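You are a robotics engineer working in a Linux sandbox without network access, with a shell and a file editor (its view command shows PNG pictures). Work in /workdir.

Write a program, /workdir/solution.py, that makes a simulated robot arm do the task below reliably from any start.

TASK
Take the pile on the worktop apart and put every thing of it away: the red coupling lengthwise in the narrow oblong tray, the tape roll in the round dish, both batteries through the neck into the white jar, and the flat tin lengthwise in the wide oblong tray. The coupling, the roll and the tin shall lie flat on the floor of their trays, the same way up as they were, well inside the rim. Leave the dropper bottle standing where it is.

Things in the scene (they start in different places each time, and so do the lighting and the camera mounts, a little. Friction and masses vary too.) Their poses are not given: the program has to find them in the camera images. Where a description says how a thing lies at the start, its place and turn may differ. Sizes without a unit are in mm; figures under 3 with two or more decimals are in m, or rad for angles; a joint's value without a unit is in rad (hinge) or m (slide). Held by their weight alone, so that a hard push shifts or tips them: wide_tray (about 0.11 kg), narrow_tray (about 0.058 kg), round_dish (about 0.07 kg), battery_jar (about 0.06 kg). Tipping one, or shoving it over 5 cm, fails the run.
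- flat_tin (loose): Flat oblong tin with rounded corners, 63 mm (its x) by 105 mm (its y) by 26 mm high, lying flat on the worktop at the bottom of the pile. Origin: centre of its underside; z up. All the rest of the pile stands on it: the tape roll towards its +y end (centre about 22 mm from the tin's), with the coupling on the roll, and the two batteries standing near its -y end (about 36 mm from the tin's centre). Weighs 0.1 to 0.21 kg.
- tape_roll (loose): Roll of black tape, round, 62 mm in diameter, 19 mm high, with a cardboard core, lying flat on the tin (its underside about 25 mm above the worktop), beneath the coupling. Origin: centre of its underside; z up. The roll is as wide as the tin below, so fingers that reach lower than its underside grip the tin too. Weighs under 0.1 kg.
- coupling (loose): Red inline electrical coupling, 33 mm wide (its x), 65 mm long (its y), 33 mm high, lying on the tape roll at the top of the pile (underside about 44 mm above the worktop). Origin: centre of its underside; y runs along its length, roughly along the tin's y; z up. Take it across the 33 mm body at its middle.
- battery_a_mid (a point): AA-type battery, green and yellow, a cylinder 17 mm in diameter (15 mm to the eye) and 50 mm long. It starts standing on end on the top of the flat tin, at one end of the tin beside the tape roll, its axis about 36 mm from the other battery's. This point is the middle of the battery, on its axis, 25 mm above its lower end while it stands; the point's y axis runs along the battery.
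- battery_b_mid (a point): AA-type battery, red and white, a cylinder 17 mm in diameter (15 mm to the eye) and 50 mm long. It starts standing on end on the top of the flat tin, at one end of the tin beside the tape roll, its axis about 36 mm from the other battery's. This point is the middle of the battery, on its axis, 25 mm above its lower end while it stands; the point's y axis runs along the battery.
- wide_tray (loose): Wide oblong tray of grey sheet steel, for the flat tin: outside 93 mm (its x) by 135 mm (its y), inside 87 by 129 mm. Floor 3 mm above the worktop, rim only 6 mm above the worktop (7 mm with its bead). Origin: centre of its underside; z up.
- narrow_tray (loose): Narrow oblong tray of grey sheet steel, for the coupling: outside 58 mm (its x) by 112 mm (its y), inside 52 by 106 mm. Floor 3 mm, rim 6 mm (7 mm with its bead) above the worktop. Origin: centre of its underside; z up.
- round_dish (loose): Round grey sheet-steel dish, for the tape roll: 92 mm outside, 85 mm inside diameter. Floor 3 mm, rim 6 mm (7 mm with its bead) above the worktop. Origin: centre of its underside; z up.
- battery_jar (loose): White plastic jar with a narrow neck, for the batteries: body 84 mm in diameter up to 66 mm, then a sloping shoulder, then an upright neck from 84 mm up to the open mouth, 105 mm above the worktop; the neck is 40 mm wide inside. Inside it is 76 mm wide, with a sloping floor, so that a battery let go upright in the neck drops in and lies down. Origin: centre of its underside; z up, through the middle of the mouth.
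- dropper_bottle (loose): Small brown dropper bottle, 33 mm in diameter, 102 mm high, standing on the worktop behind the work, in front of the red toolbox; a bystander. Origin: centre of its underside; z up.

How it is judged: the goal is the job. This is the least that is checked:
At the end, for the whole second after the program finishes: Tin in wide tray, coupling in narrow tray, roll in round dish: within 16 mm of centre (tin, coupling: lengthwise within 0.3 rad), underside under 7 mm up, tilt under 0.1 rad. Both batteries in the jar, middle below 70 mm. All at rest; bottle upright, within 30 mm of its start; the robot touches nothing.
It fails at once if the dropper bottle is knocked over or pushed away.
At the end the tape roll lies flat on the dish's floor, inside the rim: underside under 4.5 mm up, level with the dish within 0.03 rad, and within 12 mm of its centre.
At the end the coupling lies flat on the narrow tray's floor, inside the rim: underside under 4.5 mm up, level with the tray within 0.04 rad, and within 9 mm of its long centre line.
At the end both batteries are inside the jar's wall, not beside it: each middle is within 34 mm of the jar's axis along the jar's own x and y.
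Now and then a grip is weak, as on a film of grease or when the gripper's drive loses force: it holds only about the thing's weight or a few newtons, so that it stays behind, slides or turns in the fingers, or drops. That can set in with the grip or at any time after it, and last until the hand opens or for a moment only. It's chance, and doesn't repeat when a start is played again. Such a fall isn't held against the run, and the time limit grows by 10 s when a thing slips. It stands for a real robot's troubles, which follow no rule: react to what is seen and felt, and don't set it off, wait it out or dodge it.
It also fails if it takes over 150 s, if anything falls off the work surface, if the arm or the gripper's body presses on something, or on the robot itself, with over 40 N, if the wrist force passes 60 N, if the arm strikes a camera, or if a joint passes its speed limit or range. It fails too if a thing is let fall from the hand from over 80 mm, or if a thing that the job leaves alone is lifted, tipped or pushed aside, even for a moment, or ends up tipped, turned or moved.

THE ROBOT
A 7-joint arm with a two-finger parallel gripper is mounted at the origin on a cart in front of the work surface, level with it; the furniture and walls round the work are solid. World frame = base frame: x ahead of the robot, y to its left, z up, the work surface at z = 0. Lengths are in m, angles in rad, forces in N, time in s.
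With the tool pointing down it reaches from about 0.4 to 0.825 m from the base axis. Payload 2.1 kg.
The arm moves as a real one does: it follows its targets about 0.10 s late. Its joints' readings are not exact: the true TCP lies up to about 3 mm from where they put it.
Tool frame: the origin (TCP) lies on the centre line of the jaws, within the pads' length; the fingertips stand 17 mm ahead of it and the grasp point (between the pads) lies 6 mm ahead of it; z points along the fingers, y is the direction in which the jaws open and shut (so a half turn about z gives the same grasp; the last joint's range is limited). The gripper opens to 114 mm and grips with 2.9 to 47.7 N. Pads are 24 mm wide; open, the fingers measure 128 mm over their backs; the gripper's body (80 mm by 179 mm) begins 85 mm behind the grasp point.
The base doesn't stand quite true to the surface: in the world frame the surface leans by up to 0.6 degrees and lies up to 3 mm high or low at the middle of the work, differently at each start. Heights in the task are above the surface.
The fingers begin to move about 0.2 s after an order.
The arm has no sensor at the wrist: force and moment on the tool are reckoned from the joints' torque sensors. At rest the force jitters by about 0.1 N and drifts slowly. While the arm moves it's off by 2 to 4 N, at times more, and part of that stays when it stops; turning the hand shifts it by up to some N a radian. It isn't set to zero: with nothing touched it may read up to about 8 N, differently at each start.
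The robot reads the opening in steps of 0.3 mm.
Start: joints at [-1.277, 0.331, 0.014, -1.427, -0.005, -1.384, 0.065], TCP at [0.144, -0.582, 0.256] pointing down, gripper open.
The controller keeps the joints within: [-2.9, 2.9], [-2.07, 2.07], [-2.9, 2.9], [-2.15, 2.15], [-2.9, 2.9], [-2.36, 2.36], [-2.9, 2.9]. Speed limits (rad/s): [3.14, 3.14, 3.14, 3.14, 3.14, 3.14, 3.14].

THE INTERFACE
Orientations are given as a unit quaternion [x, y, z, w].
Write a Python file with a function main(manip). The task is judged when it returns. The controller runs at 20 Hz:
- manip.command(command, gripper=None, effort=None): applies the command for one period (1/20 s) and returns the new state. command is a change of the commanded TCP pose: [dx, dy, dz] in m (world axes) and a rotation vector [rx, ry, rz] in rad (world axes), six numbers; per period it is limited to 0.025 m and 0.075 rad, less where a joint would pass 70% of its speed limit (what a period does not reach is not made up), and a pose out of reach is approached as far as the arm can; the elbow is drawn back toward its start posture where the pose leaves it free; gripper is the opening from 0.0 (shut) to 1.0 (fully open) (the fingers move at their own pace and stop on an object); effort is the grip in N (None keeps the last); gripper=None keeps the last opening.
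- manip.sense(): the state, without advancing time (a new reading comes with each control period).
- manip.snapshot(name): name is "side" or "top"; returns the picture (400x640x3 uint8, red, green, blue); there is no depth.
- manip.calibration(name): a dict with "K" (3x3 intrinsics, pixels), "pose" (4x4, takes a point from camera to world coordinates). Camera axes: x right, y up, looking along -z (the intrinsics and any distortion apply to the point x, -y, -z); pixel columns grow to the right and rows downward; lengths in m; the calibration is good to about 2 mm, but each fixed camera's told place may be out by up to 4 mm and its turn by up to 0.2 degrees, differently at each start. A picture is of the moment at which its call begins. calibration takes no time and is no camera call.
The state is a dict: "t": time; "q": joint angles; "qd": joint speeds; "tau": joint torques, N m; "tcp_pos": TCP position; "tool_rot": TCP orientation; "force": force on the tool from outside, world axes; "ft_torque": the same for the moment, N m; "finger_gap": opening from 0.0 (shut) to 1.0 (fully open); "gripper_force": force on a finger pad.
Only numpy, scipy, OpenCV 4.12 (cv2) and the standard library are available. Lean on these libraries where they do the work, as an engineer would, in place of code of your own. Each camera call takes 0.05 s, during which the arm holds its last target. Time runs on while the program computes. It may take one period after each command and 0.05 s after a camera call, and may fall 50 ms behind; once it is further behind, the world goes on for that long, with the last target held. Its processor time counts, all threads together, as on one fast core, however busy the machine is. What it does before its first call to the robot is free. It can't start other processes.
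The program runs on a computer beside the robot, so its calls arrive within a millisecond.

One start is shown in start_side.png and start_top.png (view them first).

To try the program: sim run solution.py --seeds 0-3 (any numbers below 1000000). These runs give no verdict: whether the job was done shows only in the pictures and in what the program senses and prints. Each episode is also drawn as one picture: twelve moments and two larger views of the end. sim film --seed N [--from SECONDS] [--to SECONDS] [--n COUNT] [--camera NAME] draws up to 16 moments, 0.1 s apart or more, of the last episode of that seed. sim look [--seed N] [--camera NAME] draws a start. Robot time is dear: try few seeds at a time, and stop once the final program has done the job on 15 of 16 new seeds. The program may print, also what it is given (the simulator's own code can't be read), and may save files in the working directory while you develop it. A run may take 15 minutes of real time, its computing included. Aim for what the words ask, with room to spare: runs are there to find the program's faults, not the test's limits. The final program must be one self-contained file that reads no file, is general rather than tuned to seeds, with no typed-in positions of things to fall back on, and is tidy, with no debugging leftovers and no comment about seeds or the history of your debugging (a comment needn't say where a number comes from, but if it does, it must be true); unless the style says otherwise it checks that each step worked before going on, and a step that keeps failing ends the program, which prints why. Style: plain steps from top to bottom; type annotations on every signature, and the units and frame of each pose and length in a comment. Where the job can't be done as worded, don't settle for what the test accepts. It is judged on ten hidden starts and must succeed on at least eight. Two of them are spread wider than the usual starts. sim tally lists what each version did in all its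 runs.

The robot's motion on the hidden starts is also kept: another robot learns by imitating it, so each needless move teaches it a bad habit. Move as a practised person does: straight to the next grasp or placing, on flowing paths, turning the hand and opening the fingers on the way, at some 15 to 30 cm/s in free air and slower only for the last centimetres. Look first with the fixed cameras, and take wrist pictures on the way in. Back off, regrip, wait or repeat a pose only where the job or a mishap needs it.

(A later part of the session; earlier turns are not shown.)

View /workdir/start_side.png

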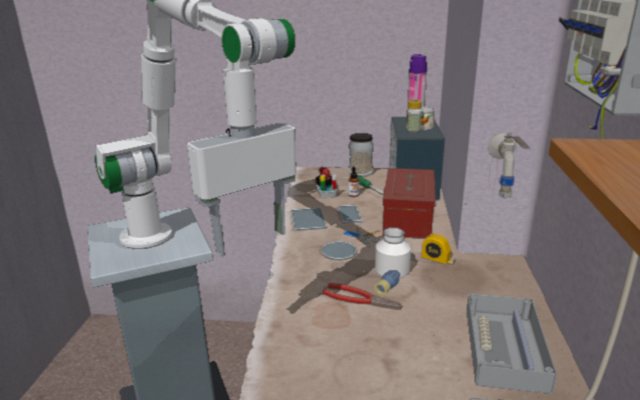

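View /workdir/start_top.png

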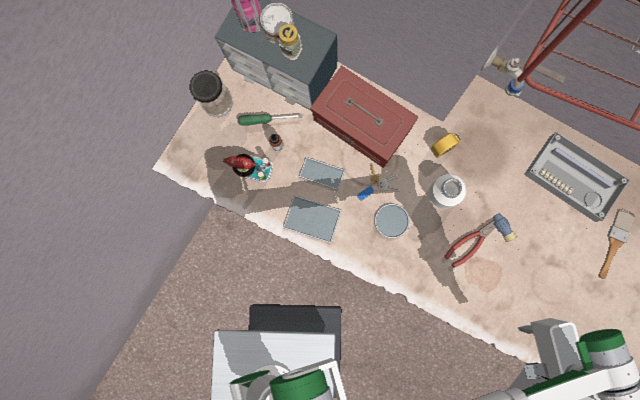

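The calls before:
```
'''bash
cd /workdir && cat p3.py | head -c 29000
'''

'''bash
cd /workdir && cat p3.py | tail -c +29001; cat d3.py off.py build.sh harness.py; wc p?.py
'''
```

```text


# ---------------------------------------------------------------------------------- motion
# A pose is [x, y, z, yaw, lean]: the world position (m) of the point midway between the
# fingertips, and the hand's turn (rad) about world z and then about its jaw axis. With lean 0 the
# fingers point down; with yaw 0 the jaws open along world y.

PERIOD = .05                     # of the controller, s
LAG = .10                        # by which the arm follows its targets, s
TIP = np.array([0, 0, .017])     # fingertips in the tool frame, m
PAD = .012                       # half the width of a finger, m
STROKE = .114                    # full opening, m
START_JOINTS = np.array([-1.277, .331, .014, -1.427, -.005, -1.384, .065])
CRUISE, CLIMB, CREEP = .27, .20, .035   # speeds across, up and down, and near contact, m/s
TURN_RATE = 1.2                  # rad/s
LOW_CLUTTER = .025               # z up to which keys, pliers and the like are not mapped, m
HEADROOM = .016                  # kept above everything while moving across, m


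def attitude(poses: Array) -> Rotation:
    """The tool's orientation in the world at one pose or several."""
    return Rotation.from_euler("ZYX", np.stack([poses[..., 3], poses[..., 4],
                                                np.full(poses.shape[:-1], np.pi)], -1))


def hand_points(opening: float) -> Array:
    """Points of the hand, jaws apart by opening (m); tool axes, m from the fingertips' middle."""
    finger = block((-PAD, opening / 2, -.09), (PAD, opening / 2 + .007, 0), .012)
    return np.vstack([finger, finger * [1, -1, 1],
                      block((-.062, -.018, -.096), (-.02, .018, -.096), .012),    # wrist camera
                      block((-.028, -.095, -.110), (.028, .095, -.110), .015),    # housing, underside
                      block((-.028, -.095, -.200), (.028, .095, -.140), .06)])    # housing, above


def clearances(heights: Array, poses: Array, points: Array) -> tuple[Array, Array]:
    """How far (m) each of the hand's points is above the height map at each pose, and where it is."""
    world = np.einsum("pij,nj->pni", attitude(poses).as_matrix(), points) + poses[:, None, :3]
    return world[..., 2] - sample(heights, ((world[..., :2] - AREA[0]) / CELL)[..., ::-1]), world


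def wrist_at(poses: Array) -> Array:
    """World position (m) of the wrist's centre at one pose or several."""
    return poses[..., :3] - attitude(poses).apply(LINKS[6] + TIP)


def joints_at(pose: Array) -> Array:
    """About the joint angles (rad) at which the arm, elbow up, holds a pose."""
    wrist = wrist_at(pose) - LINKS[0]
    upper, fore = LINKS[2, 2], LINKS[4, 2]
    span = min(np.linalg.norm(wrist), upper + fore - 1e-6)
    sight = np.arctan2(np.hypot(*wrist[:2]), wrist[2])
    shoulder = sight - np.arccos((span**2 + upper**2 - fore**2) / (2 * span * upper))
    slope = sight + np.arccos((span**2 + fore**2 - upper**2) / (2 * span * fore))
    bearing = np.arctan2(wrist[1], wrist[0]) - LINKS[:, 1].sum() / np.hypot(*wrist[:2])
    forearm = Rotation.from_euler("ZY", [bearing, slope])
    roll, bend, twist = (forearm.inv() * attitude(pose) * Rotation.from_euler("z", np.pi)).as_euler("ZYZ")
    twist += 2 * np.pi * np.round((bearing - pose[3] - twist) / (2 * np.pi))
    return np.array([bearing, shoulder, 0, shoulder - slope, roll, -bend, twist])


def within_reach(start: Array, goal: Array) -> bool:
    """Whether the arm holds goal well inside its joints' ranges, and on the way there from start
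    a leaning hand does not bring the wrist near the wall or the back of the bench."""
    joints = joints_at(goal)
    elbow, _, bend, twist = np.abs(joints[3:])
    steep = abs(goal[4]) > .4
    way = np.linspace(start, goal, 9)[1:]
    wrists = wrist_at(way)
    return bool(.45 < elbow < (2.08 if steep else 2.3) and .55 < bend < 2.15
                and twist < (2.7 if steep else 2.55)
                and skeleton(joints)[7, :2] @ LEFT < LEFT_WALL - .03
                and np.all(wrists[:, :2] @ LEFT < np.maximum(LEFT_WALL - .12, way[:, :2] @ LEFT + .02))
                and np.all(wrists[:, 0] < np.maximum(BENCH_BACK - .045, way[:, 0] + .02)))


def progress(stretches: list[tuple[float, float]], blend: int) -> Array:
    """Share (0 to 1) of a move done in each period. The move is a list of (distance, speed);
    changes of speed are spread over blend periods."""
    counts = [max(1, round(distance / speed / PERIOD)) for distance, speed in stretches]
    steps = np.concatenate([np.full(n, max(distance, 1e-6) / n)
                            for n, (distance, _) in zip(counts, stretches)])
    done = np.cumsum(np.convolve(steps, np.hanning(blend + 2)[1:-1]))
    return done / done[-1]


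def arch(start: Array, goal: Array, heights: Array, points: Array, slow: float = .008) -> Array:
    """Poses, one per period, of a flowing move up, across and down to goal.

    It rises only as high as the hand's points (see hand_points) need to clear the height map, and
    the three parts overlap as far as that allows. The last stretch, slow (m), is crept.
    """
    way = goal - start
    seconds = max(np.linalg.norm(way[:2]) / CRUISE, np.linalg.norm(way[3:]) / TURN_RATE)
    across = progress([(seconds, 1.0)], 11)
    level = start + across[:, None] * way
    room, world = clearances(heights, np.vstack([start, level]), points)
    needed = level[:, 2] - np.minimum(room[1:], world[1:, :, 2] - LOW_CLUTTER).min(1) + HEADROOM
    for end in (0, -1):   # straight above either end the hand is on its way in or out
        needed[np.linalg.norm(world[1:, :, :2] - world[end, :, :2], axis=2).max(1) < .002] = -1
    top = max(needed.max(), goal[2] + (.025 if needed.max() < 0 else 0))
    if start[2] >= top:
        up, delay = start[2] + across * (top - start[2]), 0
    else:
        up = start[2] + progress([(.004, .05), (top - start[2] - .004, CLIMB)], 6) * (top - start[2])
        delay = max(0, int(np.max(np.searchsorted(up, needed - 1e-6) - np.arange(len(across)))))
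    drop = top - goal[2]
    slow = min(slow, drop - .002)
    down = drop * (progress([(drop - slow, CLIMB), (slow, CREEP)], 6) if drop > .01 else across)
    onset = delay + max(0, len(across) - len(down),
                        int(np.max(np.arange(len(across)) + 1 - np.searchsorted(down, top - needed + 1e-6)
                                   * np.where(needed > goal[2], 1, len(across)))))
    ticks = np.arange(max(onset + len(down), delay + len(across), len(up)))
    path = start + np.interp(ticks - delay, np.arange(len(across)), across, left=0)[:, None] * way
    path[:, 2] = (np.interp(ticks, np.arange(len(up)), up)
                  - np.interp(ticks - onset, np.arange(len(down)), down, left=0))
    return path


class Arm:
    """Moves the hand through poses, and trims away what the measured pose falls short of them."""

    def __init__(self, manip: Any) -> None:
        self.manip = manip
        self.state = manip.sense()
        yaw = Rotation.from_quat(self.state["tool_rot"]).as_euler("ZYX")[0]
        self.pose = np.r_[skeleton(START_JOINTS)[6] - TIP, yaw, 0.0]   # where the hand is told to be
        self.opening = STROKE                                          # what the jaws are told, m
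        self.history = [np.r_[self.state["t"], self.pose]]             # time (s) and pose told
        self.unsent = np.zeros(6)                                      # of the last move; m, rad
        self.stopped_at = self.pose[:3]                                # when last told to stop

    def measured(self) -> tuple[Array, Rotation]:
        """The measured world position (m) of the fingertips' middle, and the tool's orientation."""
        tool = Rotation.from_quat(self.state["tool_rot"])
        return self.state["tcp_pos"] + tool.apply(TIP), tool

    def gap(self) -> float:
        """The measured opening, m."""
        return self.state["finger_gap"] * STROKE

    def step(self, pose: Array, trim: bool = True) -> None:
        """Spend one period moving to a pose."""
        old, new = attitude(self.pose), attitude(pose)
        move = np.r_[pose[:3] - new.apply(TIP) - self.pose[:3] + old.apply(TIP),
                     (new * old.inv()).as_rotvec()] + self.unsent
        self.state = self.manip.sense()
        now = self.state["t"]
        self.history = self.history[-10:] + [np.r_[now + 1e-6, self.pose], np.r_[now + PERIOD, pose]]
        if trim:
            times, *told = np.array(self.history).T
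            due, before = np.array([np.interp([now - LAG, now - LAG - .1], times, row) for row in told]).T
            tip, tool = self.measured()
            error = np.r_[due[:3] - tip, (attitude(due) * tool.inv()).as_rotvec()]
            pace = np.linalg.norm((due - before) * [1, 1, 1, .2, .2]) / .1   # m/s
            move += np.clip(error, -.01, .01) * .12 / (1 + (pace / .08) ** 2)
        share = 1 / max(1, np.linalg.norm(move[:3]) / .024, np.linalg.norm(move[3:]) / .072)
        self.unsent = move * (1 - share)
        self.state = self.manip.command(move * share, self.opening / STROKE, GRIP_FORCE)
        self.pose = pose

    def follow(self, path: Array, opening: float | None = None,
               stop: Callable[[], bool] = lambda: False) -> str:
        """Run along a path, setting the jaws to opening (m) once the hand has risen clear.

        Returns "arrived"; "touched" if the way down met resistance; or "stopped", after braking,
        if stop came true.
        """
        start, forces = self.pose, []
        for index, pose in enumerate(path):
            sinking = pose[2] < self.pose[2] or index >= len(path) - 2
            if opening is not None and (sinking or np.linalg.norm(pose[:2] - start[:2]) > .002):
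                self.opening = opening
            self.step(pose)
            if stop():
                self.stopped_at = self.measured()[0]
                pace = self.pose - path[max(index - 1, 0)]
                for share in np.linspace(1, 0, 3 + int(np.linalg.norm(pace[:3]) / .003))[1:-1]:
                    self.step(self.pose + share * pace * [1, 1, pace[2] > 0, 1, 1])
                return "stopped"
            forces.append(self.state["force"][2])
            limit = 5.0 if np.linalg.norm(pose[:3] - path[-1, :3]) < .008 else 11.0   # N
            if sinking and index > 6 and forces[-1] - np.median(forces[-7:-2]) > limit:
                self.step(np.r_[pose[:2], self.measured()[0][2] + .0005, pose[3:]], trim=False)
                return "touched"
        return "arrived"


# ------------------------------------------------------------------------------------- job

GRIP_FORCE = 25.0   # N
LET_GO = .012       # by which the jaws open to let go, m
TRIES = 6           # per thing
GRIP_HEIGHTS = {"coupling": .008, "roll": .007, "tin": .012,   # of the fingertips above the
                "green battery": .038, "red battery": .038}    # underside of an upright thing, m


@dataclass
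class Grasp:
    """A way to grip a thing."""
    pose: Array
    width: float     # of the thing between the jaws, m
    opening: float   # of the jaws on the way in, m
    room: float      # least clearance of the hand there (m); negative if it is in the way of something


@dataclass
class Hold:
    """A thing in the hand. Its points are in tool axes, m from the fingertips' middle."""
    name: str
    source: Spot    # where it was taken from
    foot: Array     # centre of the face that is to go down
    points: Array   # its bulk
    lean: float     # of the hand, at which that face is down, rad
    interim: bool   # held by its ends, only to be laid where there is room for a proper grip


class Job:
    """The steps of the work, each with its check."""

    def __init__(self, manip: Any) -> None:
        self.manip = manip
        self.arm = Arm(manip)
        self.cameras = {name: Camera(manip.calibration(name)) for name in ("top", "side")}
        self.scene = Scene(self.view("top"), self.view("side"))
        self.calibrated = False
        self.placed: set[str] = set()                    # let go where they belong
        self.unchecked: set[str] = set()                 # of those, not yet seen lying there
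        self.missing: dict[str, Array] = {}              # where each was last known; world, m

    def view(self, camera: str) -> View:
        """Take a picture."""
        state = self.manip.sense()
        return View(self.cameras[camera], self.manip.snapshot(camera), state)

    def zone(self, name: str) -> Array:
        """World points (m) that the top camera must see to check on the named thing."""
        if name in self.missing:
            return np.vstack([disc(size, .01) for size in (.02, .05, .08, .14)]) + self.missing[name]
        if name in self.scene.spots:
            return self.scene.parts(self.scene.spots[name])[0]
        return disc(.12, 0) + self.scene.origin(self.scene.spots["jar"])

    def lose(self, name: str, near: Array) -> None:
        """Note that the named thing is no longer where it was thought, but near a world point (m)."""
        self.scene.spots.pop(name, None)
        self.placed.discard(name)
        self.unchecked.discard(name)
        self.missing[name] = np.r_[near[:2], 0.0]

    def glance(self, busy: str = "") -> None:
        """With the arm at rest: correct the cameras, and check on what is in sight.

        busy names the thing between the fingers. Without one, trays and jar are checked too.
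        """
        scene, top = self.scene, self.view("top")
        scene.calibrate(top)
        side = self.view("side")
        scene.calibrate(side)
        scene.level()
        for name in () if busy else set(HOMES.values()):
            spot, quality = scene.refine(top, scene.spots[name], 5.0)
            if quality > .55:
                scene.spots[name] = spot
        for name in ("tin", "roll", "coupling", *BATTERIES):   # supports and look-alikes first
            if name == busy:
                continue
            in_sight = sample(top.covered, scene.top.project(self.zone(name))[None]).mean() < .1
            if name in self.missing:
                spot = None if busy else scene.locate(top, side, name, self.missing[name])
            elif not in_sight or name in self.placed - self.unchecked:
                continue
            elif name in BATTERIES:    # it is where it was, unless it is seen lying somewhere
                if "coupling" in self.missing or busy == "coupling":
                    continue
                spot = scene.find_lying(top, name, within(self.zone(name).mean(0), .15))
            elif scene.load_on(name):
                continue
            else:
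                near = scene.origin(scene.spots[name])
                spot = scene.locate(top, side, name, near)
                if spot is None:
                    self.lose(name, near)
            self.unchecked.discard(name)
            if spot is not None:
                scene.note(name, spot)
                self.missing.pop(name, None)
                self.placed.discard(name)
                if name not in BATTERIES and scene.is_home(name):
                    self.placed.add(name)

    def yaws(self, spot: Spot) -> Array:
        """Yaws of the hand (rad) at which the jaws shut across a thing."""
        if spot.shape.round:
            return self.arm.pose[3] + np.arange(-18, 19) * np.pi / 12
        return spot.yaw + np.pi * (np.arange(-3, 3) + .5)

    def choose(self, poses: Array, heights: Array, opening: float) -> tuple[Array, float]:
        """The reachable pose with room for the hand and least turning, and its clearance (m).

        Of leaning poses the steeper is better, as it leaves less lean for the jar.
        """
        room = clearances(heights, poses, hand_points(opening))[0].min(1)
        spare = clearances(cv2.dilate(heights, brush(7)), poses, hand_points(opening))[0].min(1)
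        cost = (np.abs(poses[:, 3] - self.arm.pose[3]) - 6 * np.abs(poses[:, 4])
                + 1.5 * (spare < 0) + (room < 0) * (10 - 200 * room)
                + 40 * np.maximum(0, wrist_at(poses)[:, :2] @ LEFT - (LEFT_WALL - .12)))
        for index in np.argsort(cost):
            if within_reach(self.arm.pose, poses[index]):
                return poses[index], float(room[index])
        return poses[0], -np.inf

    def plan_grasp(self, name: str) -> Grasp:
        """The first way to grip the named thing that has room, or else the least cramped."""
        spot = self.scene.spots[name]
        origin, width, yaws = self.scene.origin(spot), spot.shape.width, self.yaws(spot)
        if spot.shape is SHAPES["lying battery"]:
            # Gripped near one end with the hand leaning along it, it stands upright when the hand
            # leans the other way. The pads' lower corners stay 2.5 mm above what it lies on.
            leaning = [[*origin + turned(np.array([np.sign(lean) * (.005 + PAD * np.cos(lean)), 0,
                                                   .0025 + PAD * abs(np.sin(lean))]), yaw), yaw, lean]
                       for yaw in yaws for lean in (.8, -.8, .55, -.55, .3, -.3)]
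            endwise = [[*origin + turned(np.array([aside, 0, .0085]), yaw), yaw, 0]
                       for yaw in yaws + np.pi / 2 for aside in (0, .005, -.005)]
            ways = [(leaning, width, .024), (leaning, width, .012), (endwise, spot.shape.length, .018)]
        else:
            # To work near the wall the hand leans a little, so that the wrist stays off it.
            home = self.scene.origin(self.scene.spots[HOMES[name]])
            lean = (max(origin[:2] @ LEFT, home[:2] @ LEFT) - (LEFT_WALL - .12)) / .25
            leans = (lean, -lean) if lean > .11 else (0.0,)
            middle = origin + [0, 0, GRIP_HEIGHTS[name] + PAD * leans[0] / 2]
            ways = [([[*middle + turned(np.array([end * share * spot.shape.length, 0, 0]), yaw), yaw, lean]
                      for yaw in yaws for lean in leans for end in ((-1, 1) if share else (0,))], width, extra)
                    for share, extra in ((0, .024), (0, .012), (.14, .014), (.28, .014))
                    if not (share and spot.shape.round)]
            if name == "tin":
                ways.append(([[*middle, yaw, 0] for yaw in yaws + np.pi / 2], .103, STROKE - .103))
        heights, grasps = self.scene.heights(without=name), []
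        for poses, across, extra in ways:
            pose, room = self.choose(np.array(poses), heights, across + extra)
            grasps.append(Grasp(pose, across, across + extra, room))
            if room >= 0:
                break
        return max(grasps, key=lambda grasp: grasp.room)

    def plan_release(self, hold: Hold, heights: Array) -> Array:
        """The pose at which to let go of a held thing."""
        scene = self.scene
        home = scene.spots[HOMES[hold.name]]
        target, yaws = scene.origin(home) + [0, 0, TRAY_FLOOR], self.yaws(home)
        if hold.interim:   # where the pile stood; a battery across the arm's reach
            target = scene.origin(scene.first["tin"])
            target[2] += scene.support(hold.name, target)
            lengthwise = np.arctan2(target[1], target[0]) if hold.name in BATTERIES else scene.first["tin"].yaw
            yaws = lengthwise + np.pi * np.arange(-2, 3)
        poses = np.array([[*target, yaw, hold.lean] for yaw in yaws])
        poses[:, :3] -= attitude(poses).apply(hold.foot)
        if hold.name in BATTERIES and not hold.interim:   # the fingers stop just above the mouth
            poses[:, 2] = scene.origin(home)[2] + home.shape.top + .003 + PAD * abs(np.sin(hold.lean))
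        pose, room = self.choose(poses, heights, self.arm.gap() + LET_GO)
        if room == -np.inf:
            raise Failure(f"the place for the {hold.name} is out of the arm's reach")
        return pose

    def next_thing(self) -> tuple[str, Grasp] | None:
        """The next thing to put away and how to grip it: in order, but one with room comes first."""
        scene, cramped = self.scene, []
        for name in HOMES:
            if name in scene.spots and name not in self.placed and not scene.load_on(name):
                grasp = self.plan_grasp(name)
                taken = any(scene.covers(HOMES[name], scene.origin(scene.spots[other]))
                            for other in scene.spots.keys() & HOMES.keys() - {name})
                interim = grasp.width > scene.spots[name].shape.width
                if grasp.room >= 0 and not taken and not interim:
                    return name, grasp
                cramped.append((min(grasp.room, 0) - taken, name, grasp))
        if not cramped:
            return None
        room, name, grasp = max(cramped, key=lambda option: option[0])
        if room == -np.inf:
            raise Failure(f"the {name} is out of the arm's reach")
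        return name, grasp

    def calibrate_on_the_way(self, path: Array, spot: Spot) -> Array:
        """Run most of the first approach while correcting the cameras, a little in each period.

        Returns the rest of the path, bent to where the thing at spot then turns out to be.
        """
        arm, scene = self.arm, self.scene
        before, start = scene.origin(spot), len(path) - 28
        for pose in path[:start]:
            arm.step(pose)
        for camera, poses in zip(("top", "side"), (path[start:start + 3], path[start + 3:start + 6])):
            arm.step((poses[0] + poses[1]) / 2)   # running ahead makes up for the picture's time
            scene.calibrate(self.view(camera))
            arm.step(poses[2])
        for name, pose in zip((*TRAYS, "jar", "coupling"), path[start + 6:]):
            arm.step(pose)
            scene.pair(name)
        scene.level()
        self.calibrated = True
        rest = path[start + 11:]
        return rest + ramp(np.arange(len(rest)), -1, 7)[:, None] * np.r_[scene.origin(spot) - before, 0, 0]

    def open_jaws(self, name: str) -> None:
        """Let go of the named thing, glancing round while the fingers move."""
        arm, width = self.arm, self.arm.gap()
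        arm.opening = min(width + LET_GO, STROKE)
        arm.step(arm.pose, trim=False)
        self.glance(busy=name)
        for _ in range(20):
            arm.step(arm.pose, trim=False)
            if arm.gap() > arm.opening - LET_GO / 2:
                return
        raise Failure("the jaws do not open")

    def pick(self, name: str, grasp: Grasp) -> Hold | None:
        """Go to the named thing and grip it. None if the fingers did not get it."""
        arm, scene, spot = self.arm, self.scene, self.scene.spots[name]
        if np.abs(grasp.pose - arm.pose).max() > .004:
            path = arch(arm.pose, grasp.pose, scene.heights(), hand_points(grasp.opening),
                        slow=.008 if grasp.room >= 0 else .04)
            if not self.calibrated:
                arm.opening = grasp.opening
                path = self.calibrate_on_the_way(path, spot)
            outcome = arm.follow(path, grasp.opening)
            if outcome == "touched" and arm.pose[2] > scene.origin(spot)[2] + spot.shape.top - .006:
                print(f"{name}: the fingers met something on the way down")
                self.lose(name, scene.origin(spot))
                return None

        wide, arm.opening = arm.gap(), 0.0
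        arm.step(arm.pose)
        arm.step(arm.pose)
        self.glance(busy=name)
        for _ in range(30):
            before = arm.gap()
            arm.step(arm.pose, trim=before > grasp.width + .004)
            if arm.gap() < wide - .002 and abs(arm.gap() - before) < .0005:
                break
        if abs(arm.gap() - grasp.width) > .006:
            print(f"{name}: the jaws closed to {arm.gap() * 1000:.0f} mm")
            if arm.gap() < .004 and name in BATTERIES:
                scene.empty |= within(scene.origin(spot), .006)
            self.open_jaws(name)
            self.lose(name, scene.origin(spot))
            return None

        # The jaws have centred the thing between them; in the other directions it is as seen.
        tip, tool = arm.measured()
        shape, lean = spot.shape, arm.pose[4]
        centre = tool.inv().apply(scene.origin(spot) + [0, 0, shape.top / 2] - tip) * [1, 0, 1]
        size = np.array([shape.length + shape.width - grasp.width, grasp.width, shape.top]) / 2
        flat = Rotation.from_euler("YX", [lean, np.pi]).inv()
        interim, foot = grasp.width > shape.width, [0, 0, -shape.top / 2]
        if shape is SHAPES["lying battery"] and not interim:   # its far end is to go down
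            foot = [-np.sign(lean) * shape.length / 2, 0, 0]
            lean = np.clip(lean - np.sign(lean) * np.pi / 2, -1.1, 1.1)
        del scene.spots[name]
        return Hold(name, spot, centre + flat.apply(foot), centre + flat.apply(block(-size, size, .012)),
                    lean, interim)

    def place(self, hold: Hold) -> None:
        """Carry a held thing to where it belongs and let it go, unless a mishap comes between."""
        arm, scene, name = self.arm, self.scene, hold.name
        seat, width, heights = arm.pose, arm.gap(), scene.heights()
        points = np.vstack([hand_points(width), hold.points])
        goal = self.plan_release(hold, heights)

        def lost() -> bool:
            return arm.gap() < width - .007

        def weak_at_seat() -> bool:
            return arm.state["gripper_force"] < GRIP_FORCE / 3 and np.abs(arm.pose - seat).max() < .012

        path = np.vstack([arch(seat, goal, heights, points), goal, goal])
        outcome = arm.follow(path, stop=lambda: lost() or weak_at_seat())
        if outcome == "stopped" and not lost():
            print(f"{name}: the grip is weak; setting it down to grip again")
            arm.follow(arm.pose + progress([(.1, 1.0)], 4)[:, None] * (seat - arm.pose))
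            if not lost():
                self.open_jaws(name)
                scene.spots[name] = hold.source
                return
        if outcome == "touched" and np.linalg.norm(arm.pose[:3] - goal[:3]) > (.008 if name in BATTERIES else .025):
            print(f"{name}: its way is blocked; taking it back")
            arm.follow(arch(arm.pose, seat, heights, points), stop=lost)
            self.open_jaws(name)
            self.lose(name, arm.pose)
            return
        if lost():
            print(f"{name}: slipped out of the fingers")
            self.lose(name, arm.stopped_at)
            return

        self.open_jaws(name)
        if hold.interim:
            foot = arm.pose[:3] + attitude(arm.pose).apply(hold.foot)
            scene.spots[name] = scene.spot_at(hold.source.shape, foot, scene.support(name, foot), arm.pose[3])
            return
        self.placed.add(name)
        self.unchecked.add(name)
        if name not in BATTERIES:
            home = scene.spots[HOMES[name]]
            scene.spots[name] = scene.spot_at(SHAPES[name], scene.origin(home), TRAY_FLOOR, home.yaw)

    def step_aside(self, points: Array) -> None:
        """Rise and swing the arm just far enough to show world points (m) to the top camera."""
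        arm, scene = self.arm, self.scene
        pixels, options = scene.top.project(points), []
        for swing in np.linspace(-.7, .7, 21):
            goal = np.r_[turned(arm.pose[:3], swing)[:2], .15, arm.pose[3] + swing, 0]
            goal[:2] *= np.clip(np.hypot(*goal[:2]), .45, .62) / np.hypot(*goal[:2])
            housing = attitude(goal).apply(HOUSING[0] - TIP) + goal[:3]
            hidden = sample(arm_mask(scene.top, skeleton(joints_at(goal)), housing), pixels[None]).mean()
            if goal[:2] @ LEFT < LEFT_WALL - .16:
                options.append((30 * hidden + abs(swing), goal))
        goal = min(options, key=lambda option: option[0])[1]
        path = arch(arm.pose, goal, scene.heights(), hand_points(arm.opening))
        arm.follow(np.vstack([path, goal, goal]))

    def search(self) -> None:
        """After a mishap: uncover the place and look; if need be, look behind the arm too."""
        self.unchecked |= self.placed
        self.step_aside(np.vstack([self.zone(name) for name in self.missing]))
        self.glance()
        if self.missing:
            behind = np.linspace(.6, 1.3, 15)[:, None] * self.arm.pose[:3] * [1, 1, 0]
            self.step_aside(np.vstack([turned(behind, swing) for swing in (-.15, -.07, 0, .07, .15)]))
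            self.glance()
        jar = self.scene.origin(self.scene.spots["jar"])
        for name, near in list(self.missing.items()):
            if name not in BATTERIES or np.linalg.norm((near - jar)[:2]) > .05:
                raise Failure(f"the {name} is nowhere to be seen, or not the right way up")
            print(f"{name}: lost over the jar and not on the worktop, so it has fallen in")
            del self.missing[name]
            self.placed.add(name)


def main(manip: Any) -> None:
    """Look, then pick and place thing after thing, until all are seen to be put away."""
    try:
        job = Job(manip)
        tries = dict.fromkeys([*HOMES, "last look"], 0)
        while job.
```

```text
unchecked or len(job.placed) < len(HOMES):
            if job.missing:
                job.search()
                continue
            name, grasp = job.next_thing() or ("last look", None)
            tries[name] += 1
            if tries[name] > TRIES:
                raise Failure(f"no success with the {name} in {TRIES} tries")
            if grasp is None:
                job.step_aside(np.vstack([job.zone(name) for name in job.unchecked]))
                job.glance()
            elif (hold := job.pick(name, grasp)) is not None:
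                job.place(hold)
        print("Everything is put away.")
    except Failure as failure:
        print(f"Stopped: {failure}")
from off import *
from multiprocessing import Pool
def one(k):
    d=pickle.load(open(f'data/g{k}.pkl','rb'));out=''
    def mk(f):
        class M:
            def sense(s): return d['s']
            def calibration(s,n): return d[n+'_c']
            def snapshot(s,n): return np.clip(f(d[n][0].astype(float)) if n=='top' else d[n][0],0,255).astype('u1')
        return Job(M())
    try: j=mk(lambda x:x)
    except Failure as e: return f'{k} BASE FAIL {e}',None
    sc=j.scene;O={n:sc.origin(s) for n,s in sc.spots.items()};tin=sc.spots['tin']
    rel=np.array([turned(O[n]-O['tin'],-tin.yaw)[:2]*1000 for n in ('coupling',*BATTERIES)]).ravel()
    out=f'{k} rel {rel.round(0)} bottle {O["bottle"][:2]}'
    for nm,f in dict(dark=lambda x:x*.55,bright=lambda x:x*1.13,warm=lambda x:x*[1.05,1,.88],cool=lambda x:x*[.9,1,1.06],haze=lambda x:x*.8+40,glare=lambda x:x*.62+88).items():
        try:
            s2=mk(f).scene;e={n:np.linalg.norm(s2.origin(s2.spots[n])-O[n])*1000/(2 if n in('bottle','glass jar') else 1) if n in s2.spots else 99 for n in O};w=max(e,key=e.get)
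            if e[w]>3: out+=f'\n     {nm}: {w} {e[w]:.0f}'
        except Failure as e: out+=f'\n     {nm}: FAIL {e}'
    im=cv2.resize(d['top'][0],None,fx=3,fy=3,interpolation=cv2.INTER_CUBIC)
    for n,s in sc.spots.items():
        for u in outline(sc.top,sc.parts(s))[0]: cv2.circle(im,tuple((u*3+1).round().astype(int)),1,(255,0,255),-1)
    # dry run
    while (nx:=j.next_thing()):
        n,g=nx;sp=sc.spots[n];p=arch(j.arm.pose,g.pose,sc.heights(),hand_points(g.opening));j.arm.pose=g.pose;del sc.spots[n]
        h=Hold(n,sp,np.array([0,0,GRIP_HEIGHTS[n]]),np.zeros((1,3)),g.pose[4],False);H=sc.heights();j.arm.state=dict(j.arm.state,finger_gap=g.width/STROKE)
        try: goal=j.plan_release(h,H)
        except Failure as e: out+=f'\n     {e}';break
        r=clearances(H,goal[None],hand_points(g.width+.012))[0].min();j.arm.pose=goal;j.placed.add(n)
        if g.pose[4] or g.room<.002 or r<.0015 or g.opening-g.width<.02 or np.linalg.norm(g.pose[:2]-O[n][:2])>.001: out+=f'\n     plan {n} room {g.room*1000:.1f} open {g.opening-g.width:.3f} release room {r*1000:.1f} lean {g.pose[4]:.2f} motor {skeleton(joints_at(goal))[7,:2]@LEFT:.3f}'
        if n not in BATTERIES: sc.spots[n]=sc.spot_at(SHAPES[n],O[HOMES[n]],.003,sc.spots[HOMES[n]].yaw)
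    if list(j.placed)and len(j.placed)<5: out+=' INCOMPLETE'
    return out,cv2.resize(im[300:900,450:1530,::-1],None,fx=.42,fy=.42,interpolation=cv2.INTER_AREA)
R=Pool(4).map(one,range(48))
for o,_ in R: print(o)
T=[i for _,i in R[12:] if i is not None];T+=[T[0]*0]*(-len(T)%4)
cv2.imwrite('z1.png',np.vstack([np.hstack(T[i:i+4]) for i in range(0,len(T),4)]))
import pickle,sys,numpy as np,cv2,time
import solution as S
from solution import *
np.set_printoptions(precision=2,suppress=True,linewidth=200)
def job(k):
    d=pickle.load(open(f'data/{k}.pkl','rb'))
    if 'P' in d:
        class M:
            def sense(s): return d['P'][0][1]
            def calibration(s,n): return d['c'][n]
            def snapshot(s,n): return d['P'][n=='side'][2]
        j=Job(M());j.V=[(s['t'],View(j.cameras[n],p,s)) for n,s,p in d['P']]
        for t,v in j.V[2:]: j.scene.calibrate(v)
        for n in (*TRAYS,'jar','coupling'): j.scene.pair(n)
        j.scene.level()
    else:
        class M:
            def sense(s): return d['s']
            def calibration(s,n): return d[n+'_c']
            def snapshot(s,n): return d[n][0]
        j=Job(M())
    return j
cat p1.py p2.py p3.py > solution.py; cat solution.py harness.py $1 > dev.py

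# ======== dev harness
import pickle,glob,time as _time
_main=main
class Rec:
    def __init__(s,m): s.m=m;s.L=[];s.P=[];s.job=None;s.drop=None;s.n=0
    def sense(s): return s.m.sense()
    def calibration(s,n): return s.m.calibration(n)
    def snapshot(s,n):
        st=s.m.sense();p=s.m.snapshot(n);s.P.append((n,st,p));return p
    def command(s,c,g=None,e=None):
        g=sabotage(s,g)
        st=s.m.command(c,g,e);s.L.append(dict(st,c=np.array(c),g=g,pose=s.job.arm.pose.copy() if s.job else None));return st
def sabotage(s,g): return g
_oi=Job.__init__
def _ni(self,m): _oi(self,m); m.job=self
Job.__init__=_ni
def _wrap(cls,n,f):
    o=getattr(cls,n)
    def w(self,*a,**k):
        r=o(self,*a,**k);f(self,a,r);return r
    setattr(cls,n,w)
np.set_printoptions(precision=1,suppress=True,linewidth=200)
def _pl(j,a,r):
    j.manip.holding=None
    print('%.1f'%j.arm.state['t'],'place',a[0].name,a[0].name in j.placed,'dz %.1f'%((j.arm.measured()[0][2]+j.arm.measured()[1].apply(a[0].foot)[2]-j.scene.floor(j.arm.pose))*1000),)
def _pk(j,a,r):
    j.manip.holding=r; j.manip.t_pick=j.arm.state['t']
    if r is None or r.lean or r.interim or a[1].room<.002: print('%.1f'%j.arm.state['t'],'pick',a[0],r is not None,'room %.1f'%(a[1].room*1000),'gap %.1f'%(j.arm.gap()*1000),np.degrees(j.arm.pose[3:]))
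_wrap(Job,'place',_pl);_wrap(Job,'pick',_pk)
_wrap(Arm,'follow',lambda s,a,r: r!='arrived' and print('  %.1f'%s.state['t'],r,'above goal %.1f'%((s.pose[2]-a[0][-1,2])*1000)))
def _ih(s,a,r):
    t,h=s.spots[a[0]],s.spots[HOMES[a[0]]]
    print('    seen',a[0],r,turned(s.origin(t)-s.origin(h),-h.yaw)[:2]*1000,'%.2f'%((t.yaw-h.yaw+1.571)%np.pi-1.571) if a[0]!='roll' else '') if r or np.linalg.norm(s.origin(t)-s.origin(h))<.04 else None
_wrap(Scene,'is_home',_ih)
_wrap(Scene,'note',lambda s,a,r: a[0] in BATTERIES and s.spots.keys() and print('    noted',a[0],'standing' if a[1].shape.round else 'lying',s.origin(a[1])*1000,'%.2f'%a[1].yaw,a[1].base))
_wrap(Job,'search',lambda s,a,r: print('  %.1f searched'%s.arm.state['t'],{n:(s.scene.origin(p)*1000,round(p.yaw,2)) for n,p in s.scene.spots.items() if n in HOMES and n not in s.placed}))
def _save(r):
    c={n:r.m.calibration(n) for n in('top','side')};k='%06d'%(abs(c['top']['pose'][0,3])*1e6)
    pickle.dump(dict(L=r.L,P=r.P,c=c),open(f'/workdir/data/r{k}.pkl','wb'));return k
_wrap(Job,'search',lambda s,a,r: _save(s.manip))
def main(m):
    r=Rec(m)
    try: _main(r)
    finally:
        c={n:m.calibration(n) for n in('top','side')};k='%06d'%(abs(c['top']['pose'][0,3])*1e6)
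        print('log',k,'cam',[(c_.origin-c_.told[:3,3])*1000 for c_ in r.job.cameras.values()] if r.job else '', [len(c_.sightings) for c_ in r.job.cameras.values()] if r.job else '')
        w=[l['t'] for l in r.L if l['g']==0 and .5<l['gripper_force']<15]
        if len(w)>2: print('weak force at',np.array([t for i,t in enumerate(w) if i==0 or t-w[i-1]>.3]),len(w))
        pickle.dump(dict(L=r.L,P=r.P,c=c),open(f'/workdir/data/r{k}.pkl','wb'))
  227  1441 11319 p1.py
  355  2466 20084 p2.py
  559  3564 29682 p3.py
    8    21   544 pl.py
 1149  7492 61629 total
```

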